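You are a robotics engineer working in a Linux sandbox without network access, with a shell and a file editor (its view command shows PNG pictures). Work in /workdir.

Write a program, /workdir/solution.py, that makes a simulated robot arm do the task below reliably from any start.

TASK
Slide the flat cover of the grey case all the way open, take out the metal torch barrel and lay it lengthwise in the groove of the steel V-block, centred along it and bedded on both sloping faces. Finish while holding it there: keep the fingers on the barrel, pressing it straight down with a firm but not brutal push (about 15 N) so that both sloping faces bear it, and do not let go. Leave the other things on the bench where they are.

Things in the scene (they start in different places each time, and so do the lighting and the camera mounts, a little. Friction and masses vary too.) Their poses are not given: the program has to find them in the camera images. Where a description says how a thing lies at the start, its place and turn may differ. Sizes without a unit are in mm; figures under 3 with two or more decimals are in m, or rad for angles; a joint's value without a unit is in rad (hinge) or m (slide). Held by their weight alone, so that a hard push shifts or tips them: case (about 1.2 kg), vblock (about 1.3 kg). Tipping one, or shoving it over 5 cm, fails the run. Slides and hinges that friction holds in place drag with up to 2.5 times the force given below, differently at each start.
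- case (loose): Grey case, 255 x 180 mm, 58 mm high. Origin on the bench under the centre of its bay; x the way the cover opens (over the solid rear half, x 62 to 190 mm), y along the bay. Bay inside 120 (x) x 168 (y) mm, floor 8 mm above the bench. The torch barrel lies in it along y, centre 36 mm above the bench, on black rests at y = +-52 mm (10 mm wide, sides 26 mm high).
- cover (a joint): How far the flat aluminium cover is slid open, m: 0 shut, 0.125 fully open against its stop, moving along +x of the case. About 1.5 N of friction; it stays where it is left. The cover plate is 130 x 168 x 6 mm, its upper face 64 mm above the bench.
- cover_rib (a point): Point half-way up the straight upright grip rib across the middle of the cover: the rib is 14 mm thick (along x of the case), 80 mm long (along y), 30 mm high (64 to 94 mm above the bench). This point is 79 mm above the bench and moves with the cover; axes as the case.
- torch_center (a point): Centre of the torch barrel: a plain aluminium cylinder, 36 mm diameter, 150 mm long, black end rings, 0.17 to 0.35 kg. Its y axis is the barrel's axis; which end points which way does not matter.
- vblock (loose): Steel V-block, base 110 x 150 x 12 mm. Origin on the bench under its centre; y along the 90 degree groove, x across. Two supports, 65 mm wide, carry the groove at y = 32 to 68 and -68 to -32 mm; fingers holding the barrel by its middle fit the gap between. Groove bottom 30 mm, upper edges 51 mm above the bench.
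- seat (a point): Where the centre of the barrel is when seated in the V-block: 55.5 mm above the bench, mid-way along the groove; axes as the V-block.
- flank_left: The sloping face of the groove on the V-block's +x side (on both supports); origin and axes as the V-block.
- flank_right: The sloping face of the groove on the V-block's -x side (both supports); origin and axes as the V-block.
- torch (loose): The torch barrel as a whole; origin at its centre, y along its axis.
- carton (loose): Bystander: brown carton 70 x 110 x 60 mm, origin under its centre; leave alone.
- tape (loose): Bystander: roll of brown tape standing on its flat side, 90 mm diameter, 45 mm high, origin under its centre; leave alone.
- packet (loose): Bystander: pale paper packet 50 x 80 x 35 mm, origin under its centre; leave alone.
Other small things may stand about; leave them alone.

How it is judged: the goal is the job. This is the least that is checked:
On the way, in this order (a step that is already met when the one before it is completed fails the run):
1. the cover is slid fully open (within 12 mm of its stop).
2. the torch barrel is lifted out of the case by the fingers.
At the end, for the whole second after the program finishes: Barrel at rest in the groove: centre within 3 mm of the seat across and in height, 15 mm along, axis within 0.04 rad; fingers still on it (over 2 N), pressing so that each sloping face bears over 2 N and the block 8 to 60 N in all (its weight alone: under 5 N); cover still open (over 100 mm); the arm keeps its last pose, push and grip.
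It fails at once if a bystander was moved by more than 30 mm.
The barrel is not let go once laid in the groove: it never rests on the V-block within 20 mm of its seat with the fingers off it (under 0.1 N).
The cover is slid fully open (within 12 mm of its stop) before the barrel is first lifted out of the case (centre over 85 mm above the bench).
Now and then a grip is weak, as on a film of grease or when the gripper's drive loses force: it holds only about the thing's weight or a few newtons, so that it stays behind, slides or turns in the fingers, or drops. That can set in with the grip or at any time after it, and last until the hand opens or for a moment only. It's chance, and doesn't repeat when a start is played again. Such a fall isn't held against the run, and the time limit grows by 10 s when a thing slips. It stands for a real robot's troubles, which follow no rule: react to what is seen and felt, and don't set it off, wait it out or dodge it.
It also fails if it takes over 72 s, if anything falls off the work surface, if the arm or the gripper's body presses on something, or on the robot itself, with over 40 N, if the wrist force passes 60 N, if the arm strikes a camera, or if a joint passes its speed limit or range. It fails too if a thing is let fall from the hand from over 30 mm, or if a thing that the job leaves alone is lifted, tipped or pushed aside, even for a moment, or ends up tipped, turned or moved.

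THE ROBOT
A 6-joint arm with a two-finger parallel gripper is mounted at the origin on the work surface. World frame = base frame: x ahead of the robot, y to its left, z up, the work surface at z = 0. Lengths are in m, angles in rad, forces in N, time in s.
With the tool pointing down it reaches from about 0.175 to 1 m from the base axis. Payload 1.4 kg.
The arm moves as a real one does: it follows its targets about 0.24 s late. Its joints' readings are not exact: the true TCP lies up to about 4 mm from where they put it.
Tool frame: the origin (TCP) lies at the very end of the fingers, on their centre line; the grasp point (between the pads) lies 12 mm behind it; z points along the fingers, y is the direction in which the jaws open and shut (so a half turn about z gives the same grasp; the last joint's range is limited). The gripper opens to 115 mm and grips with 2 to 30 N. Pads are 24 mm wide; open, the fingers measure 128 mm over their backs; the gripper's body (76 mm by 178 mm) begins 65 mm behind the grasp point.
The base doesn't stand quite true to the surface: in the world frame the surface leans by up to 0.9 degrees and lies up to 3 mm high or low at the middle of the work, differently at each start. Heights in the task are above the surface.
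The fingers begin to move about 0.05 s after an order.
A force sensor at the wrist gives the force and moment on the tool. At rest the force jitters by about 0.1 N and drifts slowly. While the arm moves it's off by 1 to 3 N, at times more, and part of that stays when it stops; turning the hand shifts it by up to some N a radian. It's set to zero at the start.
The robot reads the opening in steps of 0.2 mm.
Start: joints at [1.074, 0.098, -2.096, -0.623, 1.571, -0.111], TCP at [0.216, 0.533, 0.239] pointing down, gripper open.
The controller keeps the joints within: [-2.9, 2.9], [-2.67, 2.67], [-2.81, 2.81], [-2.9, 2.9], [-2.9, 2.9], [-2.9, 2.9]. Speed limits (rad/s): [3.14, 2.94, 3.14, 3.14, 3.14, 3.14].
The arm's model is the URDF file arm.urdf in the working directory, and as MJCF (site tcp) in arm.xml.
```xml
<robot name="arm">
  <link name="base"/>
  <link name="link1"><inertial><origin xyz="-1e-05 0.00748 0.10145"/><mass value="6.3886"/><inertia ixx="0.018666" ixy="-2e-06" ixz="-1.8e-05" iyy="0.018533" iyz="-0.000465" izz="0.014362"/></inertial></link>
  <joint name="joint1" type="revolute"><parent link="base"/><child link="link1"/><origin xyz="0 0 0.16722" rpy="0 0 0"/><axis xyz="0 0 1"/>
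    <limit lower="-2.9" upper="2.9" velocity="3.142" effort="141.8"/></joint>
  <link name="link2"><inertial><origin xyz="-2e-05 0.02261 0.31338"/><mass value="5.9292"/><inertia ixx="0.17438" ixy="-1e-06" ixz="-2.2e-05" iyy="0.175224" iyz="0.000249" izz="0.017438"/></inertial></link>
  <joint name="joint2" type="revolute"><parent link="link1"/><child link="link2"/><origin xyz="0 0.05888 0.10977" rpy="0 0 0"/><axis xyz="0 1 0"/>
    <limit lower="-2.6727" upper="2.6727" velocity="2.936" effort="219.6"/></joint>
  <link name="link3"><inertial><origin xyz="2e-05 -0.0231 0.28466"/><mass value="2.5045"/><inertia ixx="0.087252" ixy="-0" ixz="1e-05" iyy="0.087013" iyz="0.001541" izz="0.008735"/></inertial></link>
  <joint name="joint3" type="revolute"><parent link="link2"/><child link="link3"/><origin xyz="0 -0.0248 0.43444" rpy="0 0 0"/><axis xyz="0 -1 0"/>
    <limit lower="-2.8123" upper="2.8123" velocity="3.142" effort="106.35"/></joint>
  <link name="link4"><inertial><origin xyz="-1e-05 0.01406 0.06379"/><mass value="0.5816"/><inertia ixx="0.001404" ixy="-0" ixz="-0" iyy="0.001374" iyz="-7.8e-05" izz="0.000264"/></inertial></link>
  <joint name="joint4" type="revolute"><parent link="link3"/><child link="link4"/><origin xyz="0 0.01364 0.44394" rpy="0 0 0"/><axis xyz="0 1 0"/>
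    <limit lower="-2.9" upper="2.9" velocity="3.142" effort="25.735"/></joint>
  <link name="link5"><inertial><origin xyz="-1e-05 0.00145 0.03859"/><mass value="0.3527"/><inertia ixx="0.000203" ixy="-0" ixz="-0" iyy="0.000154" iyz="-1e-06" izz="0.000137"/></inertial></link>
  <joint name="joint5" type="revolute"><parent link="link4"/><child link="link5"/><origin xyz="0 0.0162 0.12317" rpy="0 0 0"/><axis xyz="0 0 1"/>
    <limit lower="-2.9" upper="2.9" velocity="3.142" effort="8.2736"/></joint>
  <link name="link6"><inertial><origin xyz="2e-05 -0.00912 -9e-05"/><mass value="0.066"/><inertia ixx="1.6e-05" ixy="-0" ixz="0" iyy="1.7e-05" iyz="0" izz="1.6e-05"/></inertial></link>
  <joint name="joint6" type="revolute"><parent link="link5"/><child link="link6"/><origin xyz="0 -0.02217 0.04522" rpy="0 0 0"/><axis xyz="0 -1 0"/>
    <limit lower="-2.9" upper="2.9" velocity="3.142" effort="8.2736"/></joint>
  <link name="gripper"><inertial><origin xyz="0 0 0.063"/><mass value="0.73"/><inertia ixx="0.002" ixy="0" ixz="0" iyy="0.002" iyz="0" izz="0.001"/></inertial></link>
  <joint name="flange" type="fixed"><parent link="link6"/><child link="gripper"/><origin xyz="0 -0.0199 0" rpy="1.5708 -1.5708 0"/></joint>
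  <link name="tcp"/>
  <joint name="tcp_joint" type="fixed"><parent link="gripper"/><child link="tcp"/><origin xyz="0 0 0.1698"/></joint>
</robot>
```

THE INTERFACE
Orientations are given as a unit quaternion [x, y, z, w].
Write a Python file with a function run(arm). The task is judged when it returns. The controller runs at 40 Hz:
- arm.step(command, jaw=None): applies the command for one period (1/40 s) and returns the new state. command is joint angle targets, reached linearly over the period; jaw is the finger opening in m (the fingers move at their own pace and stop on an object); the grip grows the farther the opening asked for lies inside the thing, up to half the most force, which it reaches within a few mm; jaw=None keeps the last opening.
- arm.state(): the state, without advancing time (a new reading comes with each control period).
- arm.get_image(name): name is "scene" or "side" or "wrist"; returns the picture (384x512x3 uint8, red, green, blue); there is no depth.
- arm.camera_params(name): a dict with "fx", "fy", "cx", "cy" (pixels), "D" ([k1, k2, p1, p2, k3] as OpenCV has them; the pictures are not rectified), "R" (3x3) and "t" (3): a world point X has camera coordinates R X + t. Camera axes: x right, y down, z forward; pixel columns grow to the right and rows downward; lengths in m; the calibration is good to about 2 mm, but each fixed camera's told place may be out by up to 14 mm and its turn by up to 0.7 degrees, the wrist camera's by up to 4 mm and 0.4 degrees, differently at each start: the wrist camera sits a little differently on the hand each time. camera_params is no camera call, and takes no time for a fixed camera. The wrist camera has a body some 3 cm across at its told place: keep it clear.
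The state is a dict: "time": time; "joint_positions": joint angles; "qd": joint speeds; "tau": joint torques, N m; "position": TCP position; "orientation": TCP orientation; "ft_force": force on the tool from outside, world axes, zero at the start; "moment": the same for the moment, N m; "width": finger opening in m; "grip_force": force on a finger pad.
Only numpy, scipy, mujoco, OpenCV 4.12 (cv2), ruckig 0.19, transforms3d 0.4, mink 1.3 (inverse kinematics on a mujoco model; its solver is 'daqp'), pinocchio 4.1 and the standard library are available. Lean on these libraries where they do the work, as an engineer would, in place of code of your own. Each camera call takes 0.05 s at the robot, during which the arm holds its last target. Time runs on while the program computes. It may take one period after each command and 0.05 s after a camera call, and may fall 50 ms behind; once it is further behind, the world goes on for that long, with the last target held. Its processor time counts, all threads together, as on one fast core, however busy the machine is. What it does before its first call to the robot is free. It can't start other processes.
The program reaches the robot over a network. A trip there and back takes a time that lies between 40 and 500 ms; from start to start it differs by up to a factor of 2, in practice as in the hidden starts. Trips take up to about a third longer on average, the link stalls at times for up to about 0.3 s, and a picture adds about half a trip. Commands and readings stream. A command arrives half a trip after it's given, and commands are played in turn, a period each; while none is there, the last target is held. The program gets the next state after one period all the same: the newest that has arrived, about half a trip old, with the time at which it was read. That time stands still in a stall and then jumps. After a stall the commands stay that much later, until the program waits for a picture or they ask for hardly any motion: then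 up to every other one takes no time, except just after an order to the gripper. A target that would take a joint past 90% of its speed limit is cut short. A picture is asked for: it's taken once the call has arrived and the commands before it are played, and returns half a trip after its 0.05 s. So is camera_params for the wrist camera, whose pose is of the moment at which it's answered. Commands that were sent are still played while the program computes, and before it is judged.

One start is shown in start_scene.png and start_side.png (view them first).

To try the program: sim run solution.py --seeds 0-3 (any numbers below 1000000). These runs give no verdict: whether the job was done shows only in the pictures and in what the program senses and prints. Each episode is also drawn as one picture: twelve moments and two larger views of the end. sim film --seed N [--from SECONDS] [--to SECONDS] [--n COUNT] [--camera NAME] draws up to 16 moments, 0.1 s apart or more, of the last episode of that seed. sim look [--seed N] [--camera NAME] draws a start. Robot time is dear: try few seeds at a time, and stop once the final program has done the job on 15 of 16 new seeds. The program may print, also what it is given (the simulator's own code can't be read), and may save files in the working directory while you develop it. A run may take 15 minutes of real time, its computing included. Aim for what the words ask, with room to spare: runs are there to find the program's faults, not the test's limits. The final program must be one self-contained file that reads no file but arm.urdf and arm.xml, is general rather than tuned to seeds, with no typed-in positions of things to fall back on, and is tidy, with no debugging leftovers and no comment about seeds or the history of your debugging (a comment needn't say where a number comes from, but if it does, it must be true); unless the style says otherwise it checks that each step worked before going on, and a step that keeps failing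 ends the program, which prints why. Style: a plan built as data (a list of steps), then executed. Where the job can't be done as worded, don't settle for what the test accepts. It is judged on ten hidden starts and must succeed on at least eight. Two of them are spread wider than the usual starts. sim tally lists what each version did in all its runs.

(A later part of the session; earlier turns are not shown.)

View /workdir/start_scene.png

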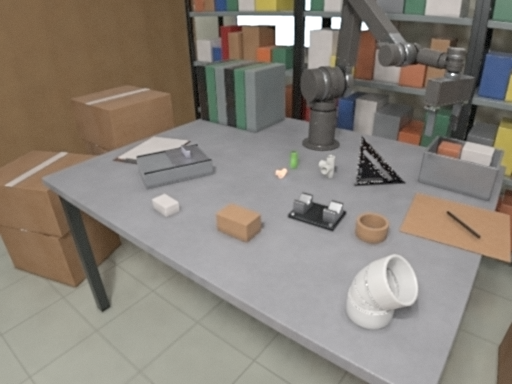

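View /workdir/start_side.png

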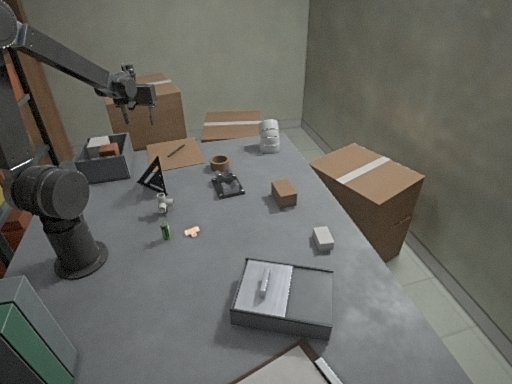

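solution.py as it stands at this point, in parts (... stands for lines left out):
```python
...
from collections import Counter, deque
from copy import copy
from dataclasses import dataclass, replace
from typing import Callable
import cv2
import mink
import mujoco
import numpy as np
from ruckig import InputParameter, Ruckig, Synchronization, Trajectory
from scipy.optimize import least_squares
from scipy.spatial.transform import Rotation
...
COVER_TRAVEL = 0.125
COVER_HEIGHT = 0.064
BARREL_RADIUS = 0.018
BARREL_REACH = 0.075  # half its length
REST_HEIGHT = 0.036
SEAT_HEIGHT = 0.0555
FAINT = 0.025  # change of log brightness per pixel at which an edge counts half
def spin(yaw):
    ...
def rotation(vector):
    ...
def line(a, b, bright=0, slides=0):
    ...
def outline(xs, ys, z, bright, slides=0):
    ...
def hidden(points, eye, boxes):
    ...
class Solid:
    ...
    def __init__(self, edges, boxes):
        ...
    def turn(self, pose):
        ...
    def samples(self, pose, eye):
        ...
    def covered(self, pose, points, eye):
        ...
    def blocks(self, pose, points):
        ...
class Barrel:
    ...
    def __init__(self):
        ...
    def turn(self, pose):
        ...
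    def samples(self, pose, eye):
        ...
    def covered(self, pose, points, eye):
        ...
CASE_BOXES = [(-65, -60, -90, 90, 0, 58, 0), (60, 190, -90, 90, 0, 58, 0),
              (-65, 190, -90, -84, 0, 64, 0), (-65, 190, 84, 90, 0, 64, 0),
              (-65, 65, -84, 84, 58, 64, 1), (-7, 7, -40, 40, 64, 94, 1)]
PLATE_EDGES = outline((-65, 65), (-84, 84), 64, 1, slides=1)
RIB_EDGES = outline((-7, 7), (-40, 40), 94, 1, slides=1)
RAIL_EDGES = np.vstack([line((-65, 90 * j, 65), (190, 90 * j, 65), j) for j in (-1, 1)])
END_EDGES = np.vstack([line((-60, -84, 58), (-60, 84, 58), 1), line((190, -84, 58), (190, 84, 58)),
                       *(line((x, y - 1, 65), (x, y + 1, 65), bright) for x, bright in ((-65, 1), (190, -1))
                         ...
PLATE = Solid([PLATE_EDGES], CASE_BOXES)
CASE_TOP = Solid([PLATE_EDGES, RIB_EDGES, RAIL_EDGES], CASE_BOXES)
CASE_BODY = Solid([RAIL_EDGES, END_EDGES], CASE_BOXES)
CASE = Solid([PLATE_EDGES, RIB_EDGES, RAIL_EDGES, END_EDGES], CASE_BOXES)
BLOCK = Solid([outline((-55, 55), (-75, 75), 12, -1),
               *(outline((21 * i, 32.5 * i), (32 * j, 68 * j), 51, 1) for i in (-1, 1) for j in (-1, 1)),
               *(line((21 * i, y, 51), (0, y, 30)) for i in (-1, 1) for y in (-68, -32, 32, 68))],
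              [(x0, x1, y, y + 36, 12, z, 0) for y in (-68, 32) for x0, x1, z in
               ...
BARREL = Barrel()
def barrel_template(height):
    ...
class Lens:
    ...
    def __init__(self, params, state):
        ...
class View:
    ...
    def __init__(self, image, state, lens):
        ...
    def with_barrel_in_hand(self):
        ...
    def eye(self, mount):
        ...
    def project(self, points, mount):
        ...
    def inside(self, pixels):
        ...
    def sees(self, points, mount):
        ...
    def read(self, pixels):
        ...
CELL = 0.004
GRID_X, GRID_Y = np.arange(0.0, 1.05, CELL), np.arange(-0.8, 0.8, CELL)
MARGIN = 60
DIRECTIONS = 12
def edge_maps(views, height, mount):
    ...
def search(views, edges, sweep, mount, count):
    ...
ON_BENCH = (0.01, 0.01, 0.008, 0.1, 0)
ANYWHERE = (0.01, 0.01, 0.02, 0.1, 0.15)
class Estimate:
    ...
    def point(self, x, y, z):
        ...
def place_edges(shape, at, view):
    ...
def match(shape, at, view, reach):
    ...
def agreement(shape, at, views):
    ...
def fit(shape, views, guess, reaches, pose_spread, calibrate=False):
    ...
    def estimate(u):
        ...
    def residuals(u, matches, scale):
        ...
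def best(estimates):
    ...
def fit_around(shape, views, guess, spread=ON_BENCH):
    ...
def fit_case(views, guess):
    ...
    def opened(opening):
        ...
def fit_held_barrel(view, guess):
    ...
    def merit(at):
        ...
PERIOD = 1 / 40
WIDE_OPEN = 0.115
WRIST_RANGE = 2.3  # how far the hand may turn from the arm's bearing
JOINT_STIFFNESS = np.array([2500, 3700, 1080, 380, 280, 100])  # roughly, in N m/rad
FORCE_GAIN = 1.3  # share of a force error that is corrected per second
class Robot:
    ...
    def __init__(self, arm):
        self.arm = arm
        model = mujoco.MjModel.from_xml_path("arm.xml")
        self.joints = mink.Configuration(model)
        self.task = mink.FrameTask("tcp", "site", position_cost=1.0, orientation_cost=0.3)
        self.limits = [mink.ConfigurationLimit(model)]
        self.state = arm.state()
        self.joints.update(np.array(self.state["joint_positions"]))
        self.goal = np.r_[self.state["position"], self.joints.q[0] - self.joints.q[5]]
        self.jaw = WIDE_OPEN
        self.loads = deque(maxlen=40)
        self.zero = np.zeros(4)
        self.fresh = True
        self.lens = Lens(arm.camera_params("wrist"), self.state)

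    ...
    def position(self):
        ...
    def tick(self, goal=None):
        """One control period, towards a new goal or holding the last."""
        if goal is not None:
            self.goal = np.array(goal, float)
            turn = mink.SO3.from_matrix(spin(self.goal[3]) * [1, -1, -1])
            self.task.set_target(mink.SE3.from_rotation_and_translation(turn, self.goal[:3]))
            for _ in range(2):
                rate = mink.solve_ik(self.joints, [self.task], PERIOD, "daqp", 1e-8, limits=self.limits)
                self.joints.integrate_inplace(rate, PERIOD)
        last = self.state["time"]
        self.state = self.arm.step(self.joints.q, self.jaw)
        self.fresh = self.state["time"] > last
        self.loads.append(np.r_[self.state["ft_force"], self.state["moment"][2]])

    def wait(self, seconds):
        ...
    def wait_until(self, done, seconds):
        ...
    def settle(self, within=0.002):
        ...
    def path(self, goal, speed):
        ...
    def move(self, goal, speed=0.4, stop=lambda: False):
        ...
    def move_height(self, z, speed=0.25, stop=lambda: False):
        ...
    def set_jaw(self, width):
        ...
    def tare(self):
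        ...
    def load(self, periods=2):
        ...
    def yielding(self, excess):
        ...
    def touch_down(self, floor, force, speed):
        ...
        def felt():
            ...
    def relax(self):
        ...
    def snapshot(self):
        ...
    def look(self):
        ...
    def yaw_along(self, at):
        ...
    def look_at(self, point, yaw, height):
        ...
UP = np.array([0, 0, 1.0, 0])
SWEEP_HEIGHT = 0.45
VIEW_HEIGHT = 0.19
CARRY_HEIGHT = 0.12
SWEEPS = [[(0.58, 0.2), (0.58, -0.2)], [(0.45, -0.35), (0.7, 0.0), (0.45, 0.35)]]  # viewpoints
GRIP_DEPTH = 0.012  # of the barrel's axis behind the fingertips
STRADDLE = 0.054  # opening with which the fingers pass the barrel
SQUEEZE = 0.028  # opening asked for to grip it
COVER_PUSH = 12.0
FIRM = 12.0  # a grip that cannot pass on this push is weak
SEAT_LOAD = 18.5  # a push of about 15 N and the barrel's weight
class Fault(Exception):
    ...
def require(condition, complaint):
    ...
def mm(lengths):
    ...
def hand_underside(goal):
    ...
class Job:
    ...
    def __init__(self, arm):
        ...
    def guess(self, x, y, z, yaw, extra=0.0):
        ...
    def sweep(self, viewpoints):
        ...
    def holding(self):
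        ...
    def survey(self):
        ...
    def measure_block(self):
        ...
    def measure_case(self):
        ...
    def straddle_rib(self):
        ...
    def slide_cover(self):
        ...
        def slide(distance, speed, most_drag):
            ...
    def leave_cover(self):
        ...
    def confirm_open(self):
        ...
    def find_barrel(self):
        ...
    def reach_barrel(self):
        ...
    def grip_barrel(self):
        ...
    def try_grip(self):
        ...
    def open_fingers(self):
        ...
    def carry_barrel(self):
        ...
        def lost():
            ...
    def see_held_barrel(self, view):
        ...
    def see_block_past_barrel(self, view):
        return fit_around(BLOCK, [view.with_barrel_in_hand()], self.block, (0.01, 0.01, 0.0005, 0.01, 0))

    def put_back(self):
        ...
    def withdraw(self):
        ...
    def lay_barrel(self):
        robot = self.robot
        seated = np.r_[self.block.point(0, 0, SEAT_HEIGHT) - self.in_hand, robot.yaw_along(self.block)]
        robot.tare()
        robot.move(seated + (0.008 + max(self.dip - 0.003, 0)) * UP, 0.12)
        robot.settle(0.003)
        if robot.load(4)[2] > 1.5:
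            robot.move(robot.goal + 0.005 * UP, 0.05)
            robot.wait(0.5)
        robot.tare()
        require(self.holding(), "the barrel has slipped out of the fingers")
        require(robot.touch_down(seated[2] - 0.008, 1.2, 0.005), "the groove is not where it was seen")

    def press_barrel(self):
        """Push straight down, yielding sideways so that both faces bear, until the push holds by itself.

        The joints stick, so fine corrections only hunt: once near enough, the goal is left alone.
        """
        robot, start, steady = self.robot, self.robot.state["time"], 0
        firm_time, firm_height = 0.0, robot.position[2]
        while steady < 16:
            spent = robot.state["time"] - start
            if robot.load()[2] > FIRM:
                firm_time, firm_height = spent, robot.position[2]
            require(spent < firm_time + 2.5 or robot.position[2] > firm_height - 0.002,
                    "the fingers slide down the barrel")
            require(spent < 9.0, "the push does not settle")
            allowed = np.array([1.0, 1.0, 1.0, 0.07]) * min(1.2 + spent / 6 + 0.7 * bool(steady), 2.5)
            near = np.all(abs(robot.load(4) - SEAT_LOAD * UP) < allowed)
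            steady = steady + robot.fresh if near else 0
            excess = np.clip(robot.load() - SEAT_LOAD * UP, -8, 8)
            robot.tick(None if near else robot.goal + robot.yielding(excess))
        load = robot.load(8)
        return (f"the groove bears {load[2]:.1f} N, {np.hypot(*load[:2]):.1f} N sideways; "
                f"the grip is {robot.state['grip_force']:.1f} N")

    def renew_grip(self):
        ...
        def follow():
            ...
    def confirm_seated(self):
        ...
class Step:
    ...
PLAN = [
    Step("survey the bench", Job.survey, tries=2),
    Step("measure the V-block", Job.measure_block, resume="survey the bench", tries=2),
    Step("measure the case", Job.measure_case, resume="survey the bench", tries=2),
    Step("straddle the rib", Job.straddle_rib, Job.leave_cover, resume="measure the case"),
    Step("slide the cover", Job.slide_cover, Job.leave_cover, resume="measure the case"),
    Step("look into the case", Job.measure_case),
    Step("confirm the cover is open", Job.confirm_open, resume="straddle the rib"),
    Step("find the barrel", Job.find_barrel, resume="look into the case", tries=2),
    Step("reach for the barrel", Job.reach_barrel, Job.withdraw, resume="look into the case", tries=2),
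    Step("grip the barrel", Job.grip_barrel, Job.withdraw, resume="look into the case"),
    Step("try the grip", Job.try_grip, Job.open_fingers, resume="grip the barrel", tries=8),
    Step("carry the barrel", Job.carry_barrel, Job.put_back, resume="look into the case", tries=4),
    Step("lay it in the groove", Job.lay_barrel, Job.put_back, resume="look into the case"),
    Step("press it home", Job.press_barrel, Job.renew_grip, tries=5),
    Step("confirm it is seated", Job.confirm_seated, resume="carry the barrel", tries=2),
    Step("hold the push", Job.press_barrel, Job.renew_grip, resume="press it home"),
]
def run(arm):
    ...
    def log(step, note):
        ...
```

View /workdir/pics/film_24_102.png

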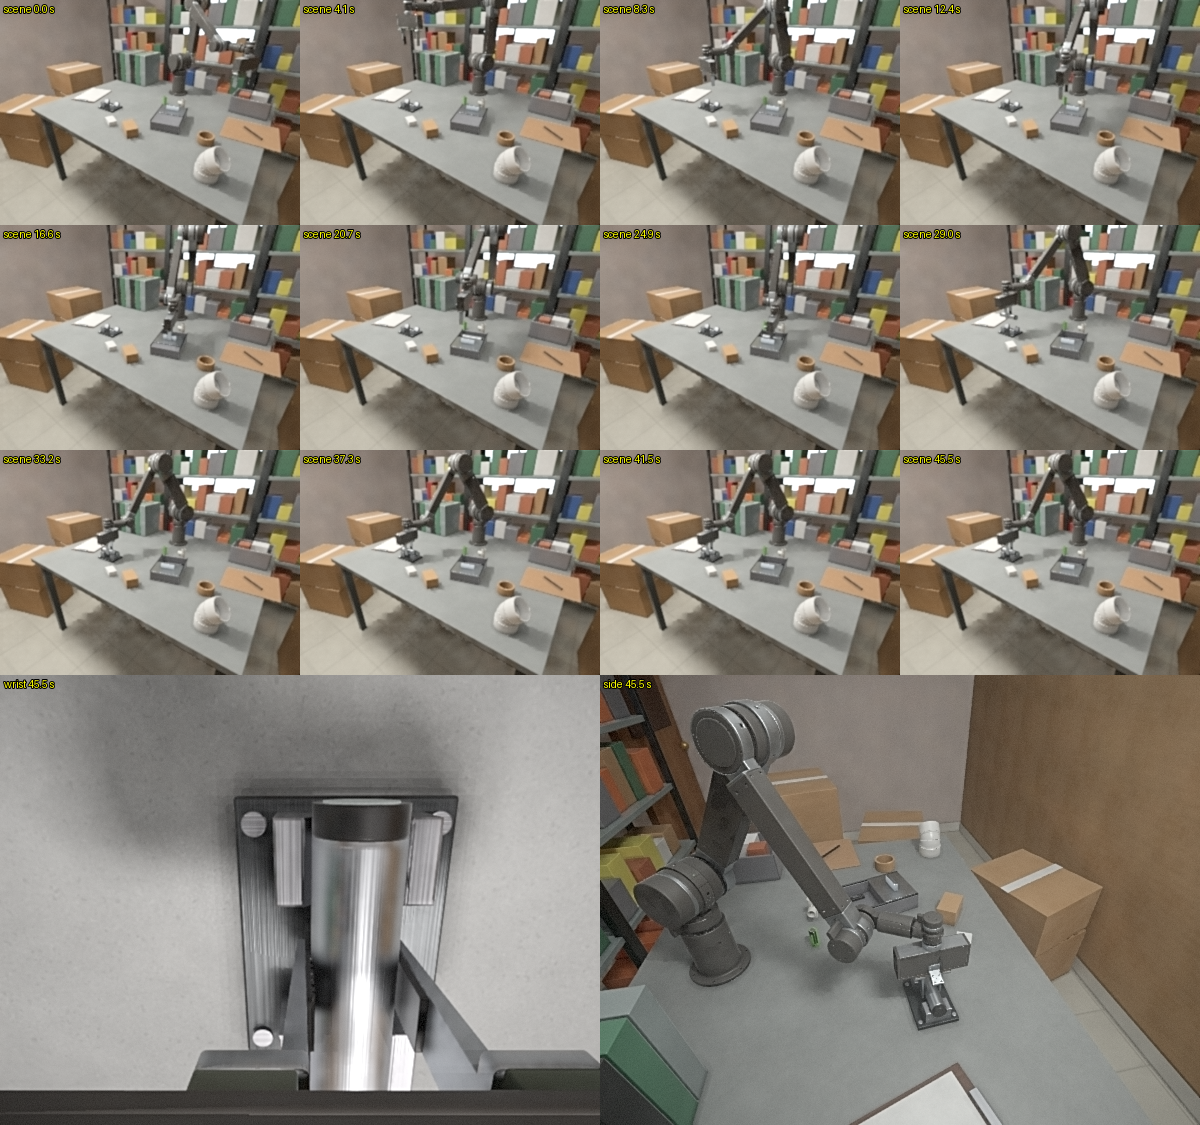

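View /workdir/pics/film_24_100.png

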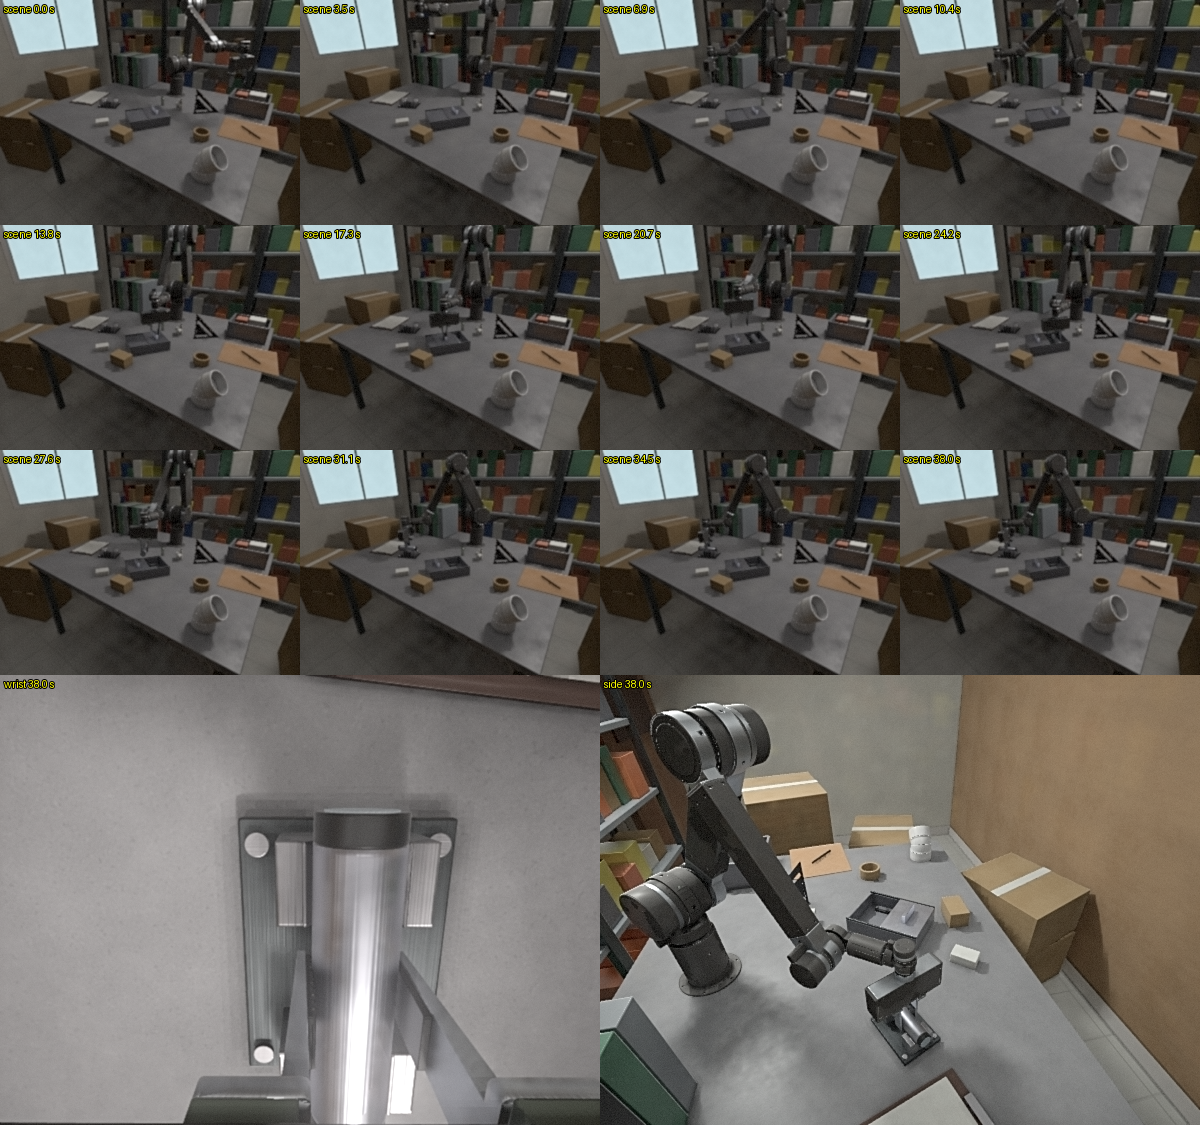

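```bash
cd /workdir && ( cat dev/vision.py dev/motion.py dev/job_dbg.py dev/dbg.py dev/inject.py dev/rec.py ) > dev/x.py && sim run dev/x.py --seeds 100; cat dev/show.py; cat dev/t8.py
```

```text
seed 100: ran (38.0 s, 1.54 s of it while the program computed)
  peaks (forces smoothed over 0.04 s; joint_speed as a share of its limit): {'wrist_N': 19.72, 'joint_speed': 0.58}
  printed:
    survey [ 0.5259  0.1331 -0.001   5.6505  0.    ] lean[-0.      0.0016] m[0. 0. 0. 0. 0. 0.] s=0.75 [ 0.528  -0.3115  0.002   0.4064  0.    ] lean[-0.0005 -0.0001] m[0. 0. 0. 0. 0. 0.] s=0.75
    block [ 0.5297 -0.3125  0.002   0.41    0.    ] lean[-0.0013  0.001 ] m[ 0.0034  0.0004 -0.      0.0013 -0.0001 -0.0001] s=0.83
    case [0.5239 0.1365 0.0015 5.6478 0.0062] lean[0.0017 0.0018] m[ 0.0034  0.0004 -0.      0.0013 -0.0001 -0.0001] s=0.84
    touch [ 0.0002 -0.0001  0.0003] 16.025
    slid [0.  1.5 1.9 1.7 1.8 2.  2.  2.  2.  2.1 2.  1.6 1.6 1.7 1.9] 0.003 [-6.526   4.0887 16.1198  0.0174] 19.275
    case [0.5265 0.1349 0.0019 5.6492 0.1246] lean[ 0.0024 -0.0005] m[ 0.0034  0.0004 -0.      0.0013 -0.0001 -0.0001] s=0.90
    barrel [0.5248 0.1333 0.0367 5.649  0.002 ] lean[ 0.0025 -0.0006] m[ 0.0034  0.0004 -0.      0.0013 -0.0001 -0.0001] s=0.72 [-0.0004 -0.0022 -0.0012]
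    grip [-0.0728  1.1744 -0.9027  0.0095] 0.0357 11.1778 24.5833
    proof [ 4.558   1.3937 12.0524  0.004 ] -0.0002 25.7333
    held [-0.0004  0.0006  0.012 ] 0.0209 0.79 [ 0.5316 -0.3162  0.0019  0.412   0.    ] lean[-0.0018  0.0019] m[ 0.0034  0.0004 -0.      0.0013 -0.0001 -0.0001] s=0.49 29.5583
    laid [-0.     -0.0002 -0.0004] [-1.7899  0.0277  2.0891 -0.0038] 33.325
    pressed [ 0.0013  0.0004 -0.0006] [ 0.8445 -0.5125 17.2722  0.0002] 14.998 35.9
    seat [ 0.0001 -0.0057 -0.    ] 0.0023 0.71 0.62 blockmoved [-0.0015  0.0041 -0.0004 -0.0007] 36.0583
    pressed [ 0.0013  0.0004 -0.0006] [ 0.8446 -0.5036 17.3504  0.0003] 14.998 36.625
    Done at 36.6 s: the groove bears 17.4 N.
    REC 2f456a9b
seed 100 drawn, picture: /workdir/pics/film_25_100.png
1 run
import sys,pickle,cv2,numpy as np
cam,pics,log=pickle.load(open(f'dev/rec_{sys.argv[1]}.pkl','rb'))
idx=[int(a) for a in sys.argv[2:]] or range(len(pics))
ims=[]
for i in idx:
    im=pics[i][1][...,::-1].copy(); cv2.putText(im,f"{i} t={pics[i][2]['time']:.1f}",(4,14),0,.5,(0,255,255)); ims.append(im)
while len(ims)%4: ims.append(0*ims[0])
cv2.imwrite(f'dev/s_{sys.argv[1]}.png',np.vstack([np.hstack(ims[i:i+4]) for i in range(0,len(ims),4)]))
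from t5 import *
import time
rng=np.random.default_rng(0)
for tag,i,im,st,cam,m in pickle.load(open('dev/held.pkl','rb')):
    row=[]
    for k,d in ((0,(0,0,0)),(1,(0,0,0)),(2,(0,0,0)),(0,(.011,0,0)),(0,(0,0,.007))):
        v=View(degrade(im,k,rng),st,Lens(*cam)); g=Estimate(np.r_[v.hand+[0,0,.012]+v.turn@np.array(d)*[1,1,-1],np.arctan2(v.turn[1,0],v.turn[0,0])-np.pi/2,0],np.zeros(2),m)
        t=time.process_time(); h=fit_held_barrel(v,g); o=(h.pose[:3]-v.hand)@v.turn*[1e3,1e3,-1e3]; row.append(f"{o[0]:5.1f} {o[2]:5.1f} {h.pose[4]:5.2f} s{h.support:.2f}")
    print(tag,f"{i:2d}",' | '.join(row),f"{time.process_time()-t:.2f}")
```

```bash
cd /workdir && ls -t dev/rec_*.pkl | head -30; sed -n 1,60p dev/t5.py; python dev/show.py 2f456a9b 4 5 6 7
```

View /workdir/dev/s_2f456a9b.png

```text
dev/rec_2f456a9b.pkl
dev/rec_e88df1e6.pkl
dev/rec_d6703f83.pkl
dev/rec_c1cb513a.pkl
dev/rec_a01e39a0.pkl
dev/rec_e49d103c.pkl
dev/rec_c4bbf63d.pkl
dev/rec_3da8761b.pkl
dev/rec_bb51d70b.pkl
dev/rec_ffb256c5.pkl
dev/rec_d4676169.pkl
dev/rec_a6319ea6.pkl
dev/rec_462df0f5.pkl
dev/rec_18c6293d.pkl
dev/rec_19faaa5c.pkl
dev/rec_f48f36b1.pkl
dev/rec_9926a9c4.pkl
dev/rec_ded79db6.pkl
import sys,os; sys.path.insert(0,'dev')
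from vision import *
import pickle,time,glob
from multiprocessing import Pool
np.set_printoptions(precision=1,suppress=True,linewidth=220)
def degrade(im,k,rng):
    f=im.astype(np.float32)
    if k==1: f=f*.35+rng.normal(size=f.shape)*3
    if k==2: f=f*1.7
    if k==3: f=cv2.GaussianBlur(f,(0,0),1.)*.6+20+rng.normal(size=f.shape)*4
    return np.clip(f,0,255).astype(np.uint8)
def one(f):
    cam,pics,log=pickle.load(open(f,'rb')); lens=Lens(*cam); out=[]; rng=np.random.default_rng(0); z=np.zeros(6); ref=None
    for k in range(4):
        vs=[View(degrade(p[1],k,rng),p[2],lens) for p in pics[:6]]; t=time.process_time()
        G=lambda x,y,a:Estimate(np.array([x,y,0,a,0]),np.zeros(2),z); R=[]
        for sh,tu in ((CASE_TOP,2*np.pi),(BLOCK,np.pi)):
            F=[fit(sh,vs[:2],G(*g),(5,3),ON_BENCH) for g in search(vs[:2],sh.edges,tu,z,3)]; R.append((best(F),sorted(e.support for e in F)[-2]))
        t1=time.process_time()-t
        (c,c2),(b,b2)=R
        B=best(fit(BLOCK,vs[2:4],at,(12,6,3,2),ON_BENCH,calibrate=True) for at in (b,fit_around(BLOCK,vs[2:3],b)))
        C=fit_case([vs[4]],replace(c,mount=B.mount)); C2=fit_case([vs[5]],replace(C,pose=np.r_[C.pose[:4],.127]))
        g=replace(C2,pose=np.r_[C2.point(0,0,.036),C2.pose[3],0]); T=fit_around(BARREL,[vs[5]],g,(0.01,0.01,0.002,0.05,0.01))
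        v=np.r_[B.pose[:3],C.pose[[0,1,2,4]],C2.pose[4],T.pose[:3]]*1e3
        if ref is None: ref=v
        out.append(f"{f[8:16]} {k} surv {c.support:.2f}/{c2:.2f} {b.support:.2f}/{b2:.2f} close {B.support:.2f} {C.support:.2f} {C2.support:.2f} {T.support:.2f} open {C2.pose[4]*1e3:.1f} maxdev {abs(v-ref).max():.1f}@{abs(v-ref).argmax()} t {t1:.2f} {time.process_time()-t:.2f}")
    return '\n'.join(out)
if __name__=='__main__':
    fs=[f for f in sorted(glob.glob('dev/rec_*.pkl')) if f[8:16] not in('ded79db6','9926a9c4')]
    if sys.argv[1:]: fs=[f'dev/rec_{a}.pkl' for a in sys.argv[1:]]
    print('\n'.join(Pool(4).map(one,fs)))
```

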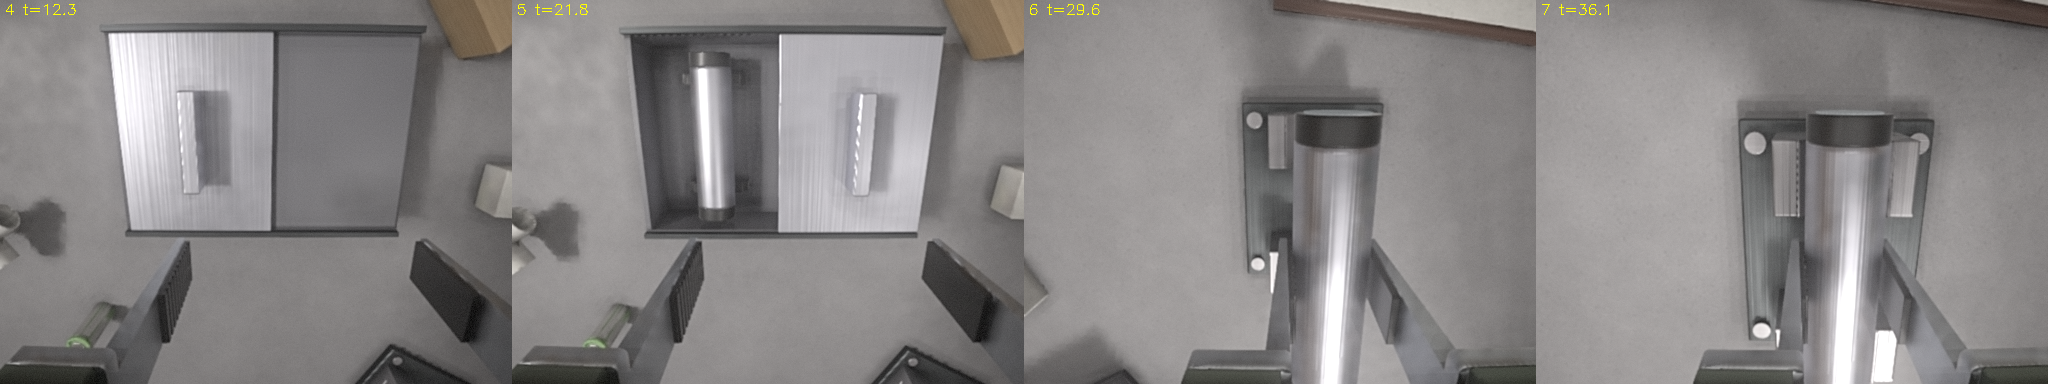

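```bash
cd /workdir && cat > dev/t9.py <<'E'
from t5 import *
def one(f):
    cam,pics,log=pickle.load(open(f,'rb')); lens=Lens(*cam); z=np.zeros(6); rng=np.random.default_rng(0)
    vs=[View(p[1],p[2],lens) for p in pics]
    G=lambda x,y,a:Estimate(np.array([x,y,0,a,0]),np.zeros(2),z)
    b=best(fit(BLOCK,vs[:2],G(*g),(5,3),ON_BENCH) for g in search(vs[:2],BLOCK.edges,np.pi,z,3))
    B=best(fit(BLOCK,vs[2:4],at,(12,6,3,2),ON_BENCH,calibrate=True) for at in (b,fit_around(BLOCK,vs[2:3],b)))
    out=[]
    for i,p in enumerate(pics):
        if abs(p[2]['width']-.036)>.003: continue
        row=[]
        for k in (0,2):
            v=[View(degrade(p[1],k,rng),p[2],lens).with_barrel_in_hand()]; sp=(0.01,0.01,0.0005,0.01,0)
            F=fit(BLOCK,v,B,(3,2),sp),fit_around(BLOCK,v,B,sp)
            c=max(range(2),key=lambda j:F[j].support-15*np.linalg.norm(F[j].pose[:3]-B.pose[:3]))
            for j,e in enumerate(F):
                d=(e.pose[:3]-B.pose[:3])@spin(B.pose[3])*1e3; row.append(f"{'*' if j==c else ' '}{d[0]:5.1f} {d[1]:5.1f} s{e.support:.2f}")
        out.append(f"{f[8:16]} {i:2d} z{p[2]['position'][2]:.2f} "+' |'.join(row))
    return '\n'.join(out)
fs=[f for f in sorted(glob.glob('dev/rec_*.pkl')) if f[8:16] not in('ded79db6','9926a9c4')]
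print('\n'.join(Pool(4).map(one,fs)))
E
OPENBLAS_NUM_THREADS=1 python dev/t9.py
```

```text
18c6293d  6 z0.12 * -0.3   0.5 s0.50 |  -0.3   0.4 s0.50 |* -0.3   0.5 s0.50 |  -0.3   0.5 s0.49
18c6293d  7 z0.04   -1.2   0.1 s0.62 |* -1.2   0.1 s0.62 |  -1.1   0.1 s0.60 |* -1.2   0.1 s0.61
18c6293d  8 z0.04   -0.2  -0.0 s0.34 |*  4.2  -0.0 s0.62 |  -0.3  -0.1 s0.27 |*  4.2  -0.0 s0.60
19faaa5c  6 z0.12   -0.0   0.5 s0.38 |* -0.0   0.5 s0.39 |  -0.2   0.5 s0.38 |* -0.2   0.5 s0.38
19faaa5c  7 z0.04   -0.9   0.0 s0.55 |* -0.9   0.1 s0.56 |  -0.8   0.1 s0.39 |* -1.1   0.1 s0.40
2f456a9b  6 z0.12 *  0.1  -0.0 s0.44 |   0.1  -4.2 s0.49 |*  0.1   0.0 s0.44 |   0.1  -4.2 s0.49
2f456a9b  7 z0.04    0.4   0.2 s0.62 |*  0.4   0.2 s0.62 |   0.4   0.2 s0.62 |*  0.4   0.3 s0.62
3da8761b  6 z0.12 * -0.0   0.3 s0.43 |  -0.0  -1.4 s0.40 |* -0.0   0.7 s0.43 |  -0.0  -1.5 s0.40
3da8761b  7 z0.05   -1.9  -0.7 s0.58 |* -1.9  -0.7 s0.59 |  -1.9  -0.7 s0.57 |* -1.9  -0.7 s0.58
462df0f5  6 z0.12   -0.2  -0.1 s0.45 |* -0.1  -0.1 s0.45 |  -0.2  -0.1 s0.45 |* -0.1  -0.1 s0.45
462df0f5  7 z0.05   -0.3   0.5 s0.46 |* -0.6   0.6 s0.47 |  -0.3   0.5 s0.46 |* -0.5   0.5 s0.47
462df0f5  8 z0.04    0.5  -0.2 s0.22 |*  5.5  -0.1 s0.49 |   0.5  -0.1 s0.19 |*  5.5   3.6 s0.51
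a01e39a0 10 z0.12    0.6   0.2 s0.45 |*  0.6  -3.7 s0.50 |   0.5   0.3 s0.45 |*  0.6   0.1 s0.45
a01e39a0 11 z0.04   -0.1   0.3 s0.57 |* -0.1   0.3 s0.59 |  -0.1   0.3 s0.56 |* -0.1   0.3 s0.58
a6319ea6  6 z0.12 *  0.7   1.0 s0.45 |   0.7   0.9 s0.45 |   0.7   1.0 s0.43 |*  0.7   0.9 s0.43
a6319ea6  7 z0.05   -0.2   0.7 s0.64 |* -0.2   0.8 s0.64 |  -0.2   0.7 s0.60 |* -0.2   0.7 s0.61
a6319ea6  8 z0.04    1.2   0.5 s0.33 |*  5.3   0.6 s0.60 |   1.3   0.5 s0.34 |*  5.4   0.6 s0.58
bb51d70b  6 z0.12    0.7   0.4 s0.47 |*  0.7   0.4 s0.47 |*  0.7   0.5 s0.44 |   0.7   0.5 s0.44
bb51d70b  7 z0.05    0.5  -1.5 s0.27 |*  8.3   2.5 s0.62 |   1.0  -1.5 s0.24 |*  8.3   2.5 s0.54
bb51d70b  8 z0.12   -2.7  -2.0 s0.22 |* 10.1  -1.8 s0.48 |  -2.6  -2.0 s0.22 |* 10.1  -1.7 s0.50
bb51d70b  9 z0.05    0.4   1.7 s0.20 |*  9.4  -1.9 s0.58 |  -1.3   1.6 s0.23 |*  9.3  -1.9 s0.52
c1cb513a  7 z0.12 *  0.2   0.3 s0.47 |   0.3   0.3 s0.47 |*  0.2   0.3 s0.43 |   0.2   0.3 s0.43
c1cb513a  9 z0.12 *  0.2   0.3 s0.47 |   0.3   0.3 s0.47 |*  0.2   0.3 s0.44 |   0.3   0.4 s0.43
c1cb513a 10 z0.05 * -0.6   0.5 s0.54 |  -0.6   0.4 s0.54 |  -0.6   0.5 s0.52 |* -0.6   0.5 s0.52
c4bbf63d  7 z0.12    0.6   0.6 s0.44 |*  0.6   0.6 s0.44 |   0.6   0.6 s0.43 |*  0.6   0.6 s0.43
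c4bbf63d  8 z0.05    0.5  -0.4 s0.61 |*  0.5  -0.4 s0.62 |   0.5  -0.3 s0.57 |*  0.5  -0.3 s0.57
d4676169  6 z0.12    0.0   0.5 s0.44 |* -0.0   0.5 s0.44 |* -0.1   0.5 s0.39 |  -0.1   0.6 s0.39
d4676169  7 z0.05    0.3  -0.1 s0.29 |* -3.6  -0.1 s0.56 |   0.3  -0.1 s0.27 |* -3.7  -0.2 s0.52
d6703f83  7 z0.12 * -0.0  -0.0 s0.49 |  -0.1   0.1 s0.49 |  -0.0  -0.1 s0.48 |* -0.1  -0.1 s0.48
d6703f83  8 z0.06   -1.0   0.8 s0.57 |* -1.0   0.8 s0.57 |  -1.0   0.7 s0.53 |* -1.0   0.8 s0.53
e49d103c 10 z0.12   -0.4  -0.3 s0.41 |* -0.2  -0.2 s0.42 |  -0.4  -0.3 s0.42 |* -0.2  -0.2 s0.43
e49d103c 11 z0.05    0.3   0.0 s0.63 |*  0.3   0.1 s0.63 |   0.3   0.1 s0.64 |*  0.4   0.1 s0.64
e88df1e6 10 z0.12 * -0.4  -0.2 s0.47 |  -0.5  -0.2 s0.47 |  -0.4  -0.3 s0.46 |* -0.4  -0.3 s0.47
e88df1e6 11 z0.04    0.5  -0.4 s0.54 |*  0.6  -0.3 s0.55 |   0.5  -0.3 s0.54 |*  0.6  -0.3 s0.54
f48f36b1  6 z0.12 * -0.3   0.6 s0.48 |  -0.3   0.6 s0.48 |* -0.3   0.6 s0.48 |  -0.3   0.6 s0.48
f48f36b1  7 z0.04    0.7   0.2 s0.28 |* -3.3   0.3 s0.61 |   1.2   0.1 s0.27 |* -3.3   0.2 s0.62
ffb256c5  6 z0.12 *  0.0  -0.1 s0.45 |   0.0   0.0 s0.45 |*  0.0  -0.1 s0.45 |   0.0   0.0 s0.45
ffb256c5  7 z0.04    1.7   1.0 s0.54 |*  1.7   0.9 s0.55 |   1.6   1.0 s0.50 |*  1.7   0.7 s0.50
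```

```bash
cd /workdir && python - <<'E'
def edit(path,pairs):
    s=open(path).read()
    for a,b in pairs:
        assert s.count(a)==1,(a,s.count(a)); s=s.replace(a,b)
    open(path,'w').write(s)
edit('dev/job.py',[
('''        return fit_around(BLOCK, [view.with_barrel_in_hand()], self.block, (0.01, 0.01, 0.0005, 0.01, 0))
''','''        """The barrel hides most of the V-block, so a shift needs clearly better support."""
        views, spread = [view.with_barrel_in_hand()], (0.01, 0.01, 0.0005, 0.01, 0)
        unmoved = fit(BLOCK, views, self.block, (3, 2), spread)
        moved = fit_around(BLOCK, views, self.block, spread)
        return moved if moved.support > unmoved.support + 0.12 else unmoved
'''),
('''        require(robot.touch_down(seated[2] - 0.008, 1.2, 0.005), "the groove''','''        robot.least_grip = np.inf
        require(robot.touch_down(seated[2] - 0.008, 1.2, 0.005), "the groove'''),
('''f"the grip is {robot.state['grip_force']:.1f} N")''','''f"the grip is {robot.state['grip_force']:.1f} N, and never less than {robot.least_grip:.2f} N")'''),
])
edit('dev/motion.py',[
('''        self.fresh = True
''','''        self.fresh = True  # whether the last period brought a new reading
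        self.least_grip = np.inf
'''),
('''        self.fresh = self.state["time"] > last
''','''        self.fresh = self.state["time"] > last
        self.least_grip = min(self.least_grip, self.state["grip_force"])
'''),
])
E
cat dev/vision.py dev/motion.py dev/job.py > solution.py; sim run solution.py --seeds 104-107 | grep -v ": done$"
```

```text
seed 104: ran (38.84 s, 1.64 s of it while the program computed)
  peaks (forces smoothed over 0.04 s; joint_speed as a share of its limit): {'wrist_N': 17.57, 'joint_speed': 0.65}
  printed:
    10.3 s  measure the V-block: it stands at 433.0, -230.9 mm
    13.1 s  measure the case: it stands at 559.9, 295.9 mm, open by 24.6 mm
    22.9 s  look into the case: it stands at 562.1, 296.2 mm, open by 124.7 mm
    22.9 s  find the barrel: it is on its rests
    36.7 s  press it home: the groove bears 17.4 N, 0.7 N sideways; the grip is 15.0 N, and never less than 15.00 N
    36.9 s  confirm it is seated: the barrel is -0.1, 1.0, 1.5 mm (across, along, up) and 0.002 rad off its seat
    37.5 s  hold the push: the groove bears 17.5 N, 0.7 N sideways; the grip is 15.0 N, and never less than 15.00 N
    Finished, still pressing the barrel into the groove.
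seed 105: ran (40.43 s, 1.63 s of it while the program computed)
  peaks (forces smoothed over 0.04 s; joint_speed as a share of its limit): {'wrist_N': 19.58, 'joint_speed': 0.59}
  printed:
    10.2 s  measure the V-block: it stands at 464.8, -197.1 mm
    13.0 s  measure the case: it stands at 438.3, 283.3 mm, open by 9.1 mm
    22.9 s  look into the case: it stands at 441.0, 283.7 mm, open by 124.8 mm
    22.9 s  find the barrel: it is on its rests
    26.1 s  try the grip: FAILED, the barrel slides in the fingers
    38.4 s  press it home: the groove bears 17.3 N, 0.9 N sideways; the grip is 15.0 N, and never less than 15.00 N
    38.5 s  confirm it is seated: the barrel is -0.2, 0.4, 1.7 mm (across, along, up) and 0.002 rad off its seat
    39.1 s  hold the push: the groove bears 17.3 N, 0.8 N sideways; the grip is 15.0 N, and never less than 15.00 N
    Finished, still pressing the barrel into the groove.
seed 106: ran (38.76 s, 1.59 s of it while the program computed)
  peaks (forces smoothed over 0.04 s; joint_speed as a share of its limit): {'wrist_N': 22.64, 'joint_speed': 0.61}
  printed:
    10.6 s  measure the V-block: it stands at 418.3, 123.5 mm
    13.0 s  measure the case: it stands at 407.3, -281.4 mm, open by 1.7 mm
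    22.6 s  look into the case: it stands at 410.8, -280.7 mm, open by 124.1 mm
    22.6 s  find the barrel: it is on its rests
    36.7 s  press it home: the groove bears 17.4 N, 0.7 N sideways; the grip is 15.0 N, and never less than 15.00 N
    36.8 s  confirm it is seated: the barrel is 0.7, -0.2, 1.4 mm (across, along, up) and 0.005 rad off its seat
    37.4 s  hold the push: the groove bears 17.5 N, 0.6 N sideways; the grip is 15.0 N, and never less than 15.00 N
    Finished, still pressing the barrel into the groove.
seed 107: ran (38.63 s, 1.66 s of it while the program computed)
  peaks (forces smoothed over 0.04 s; joint_speed as a share of its limit): {'wrist_N': 21.09, 'joint_speed': 0.57}
  printed:
    10.2 s  measure the V-block: it stands at 382.8, -350.3 mm
    12.8 s  measure the case: it stands at 492.4, 128.3 mm, open by 24.1 mm
    22.0 s  look into the case: it stands at 494.4, 128.1 mm, open by 124.5 mm
    22.0 s  find the barrel: it is on its rests
    35.8 s  press it home: the groove bears 17.1 N, 1.3 N sideways; the grip is 15.0 N, and never less than 15.00 N
    36.0 s  confirm it is seated: the barrel is 0.3, -1.8, 2.0 mm (across, along, up) and 0.002 rad off its seat
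    37.2 s  hold the push: the groove bears 17.1 N, 1.3 N sideways; the grip is 15.0 N, and never less than 15.00 N
    Finished, still pressing the barrel into the groove.
seed 104 drawn, picture: /workdir/pics/film_29_104.png
seed 105 drawn, picture: /workdir/pics/film_29_105.png
seed 106 drawn, picture: /workdir/pics/film_29_106.png
seed 107 drawn, picture: /workdir/pics/film_29_107.png
4 run
```

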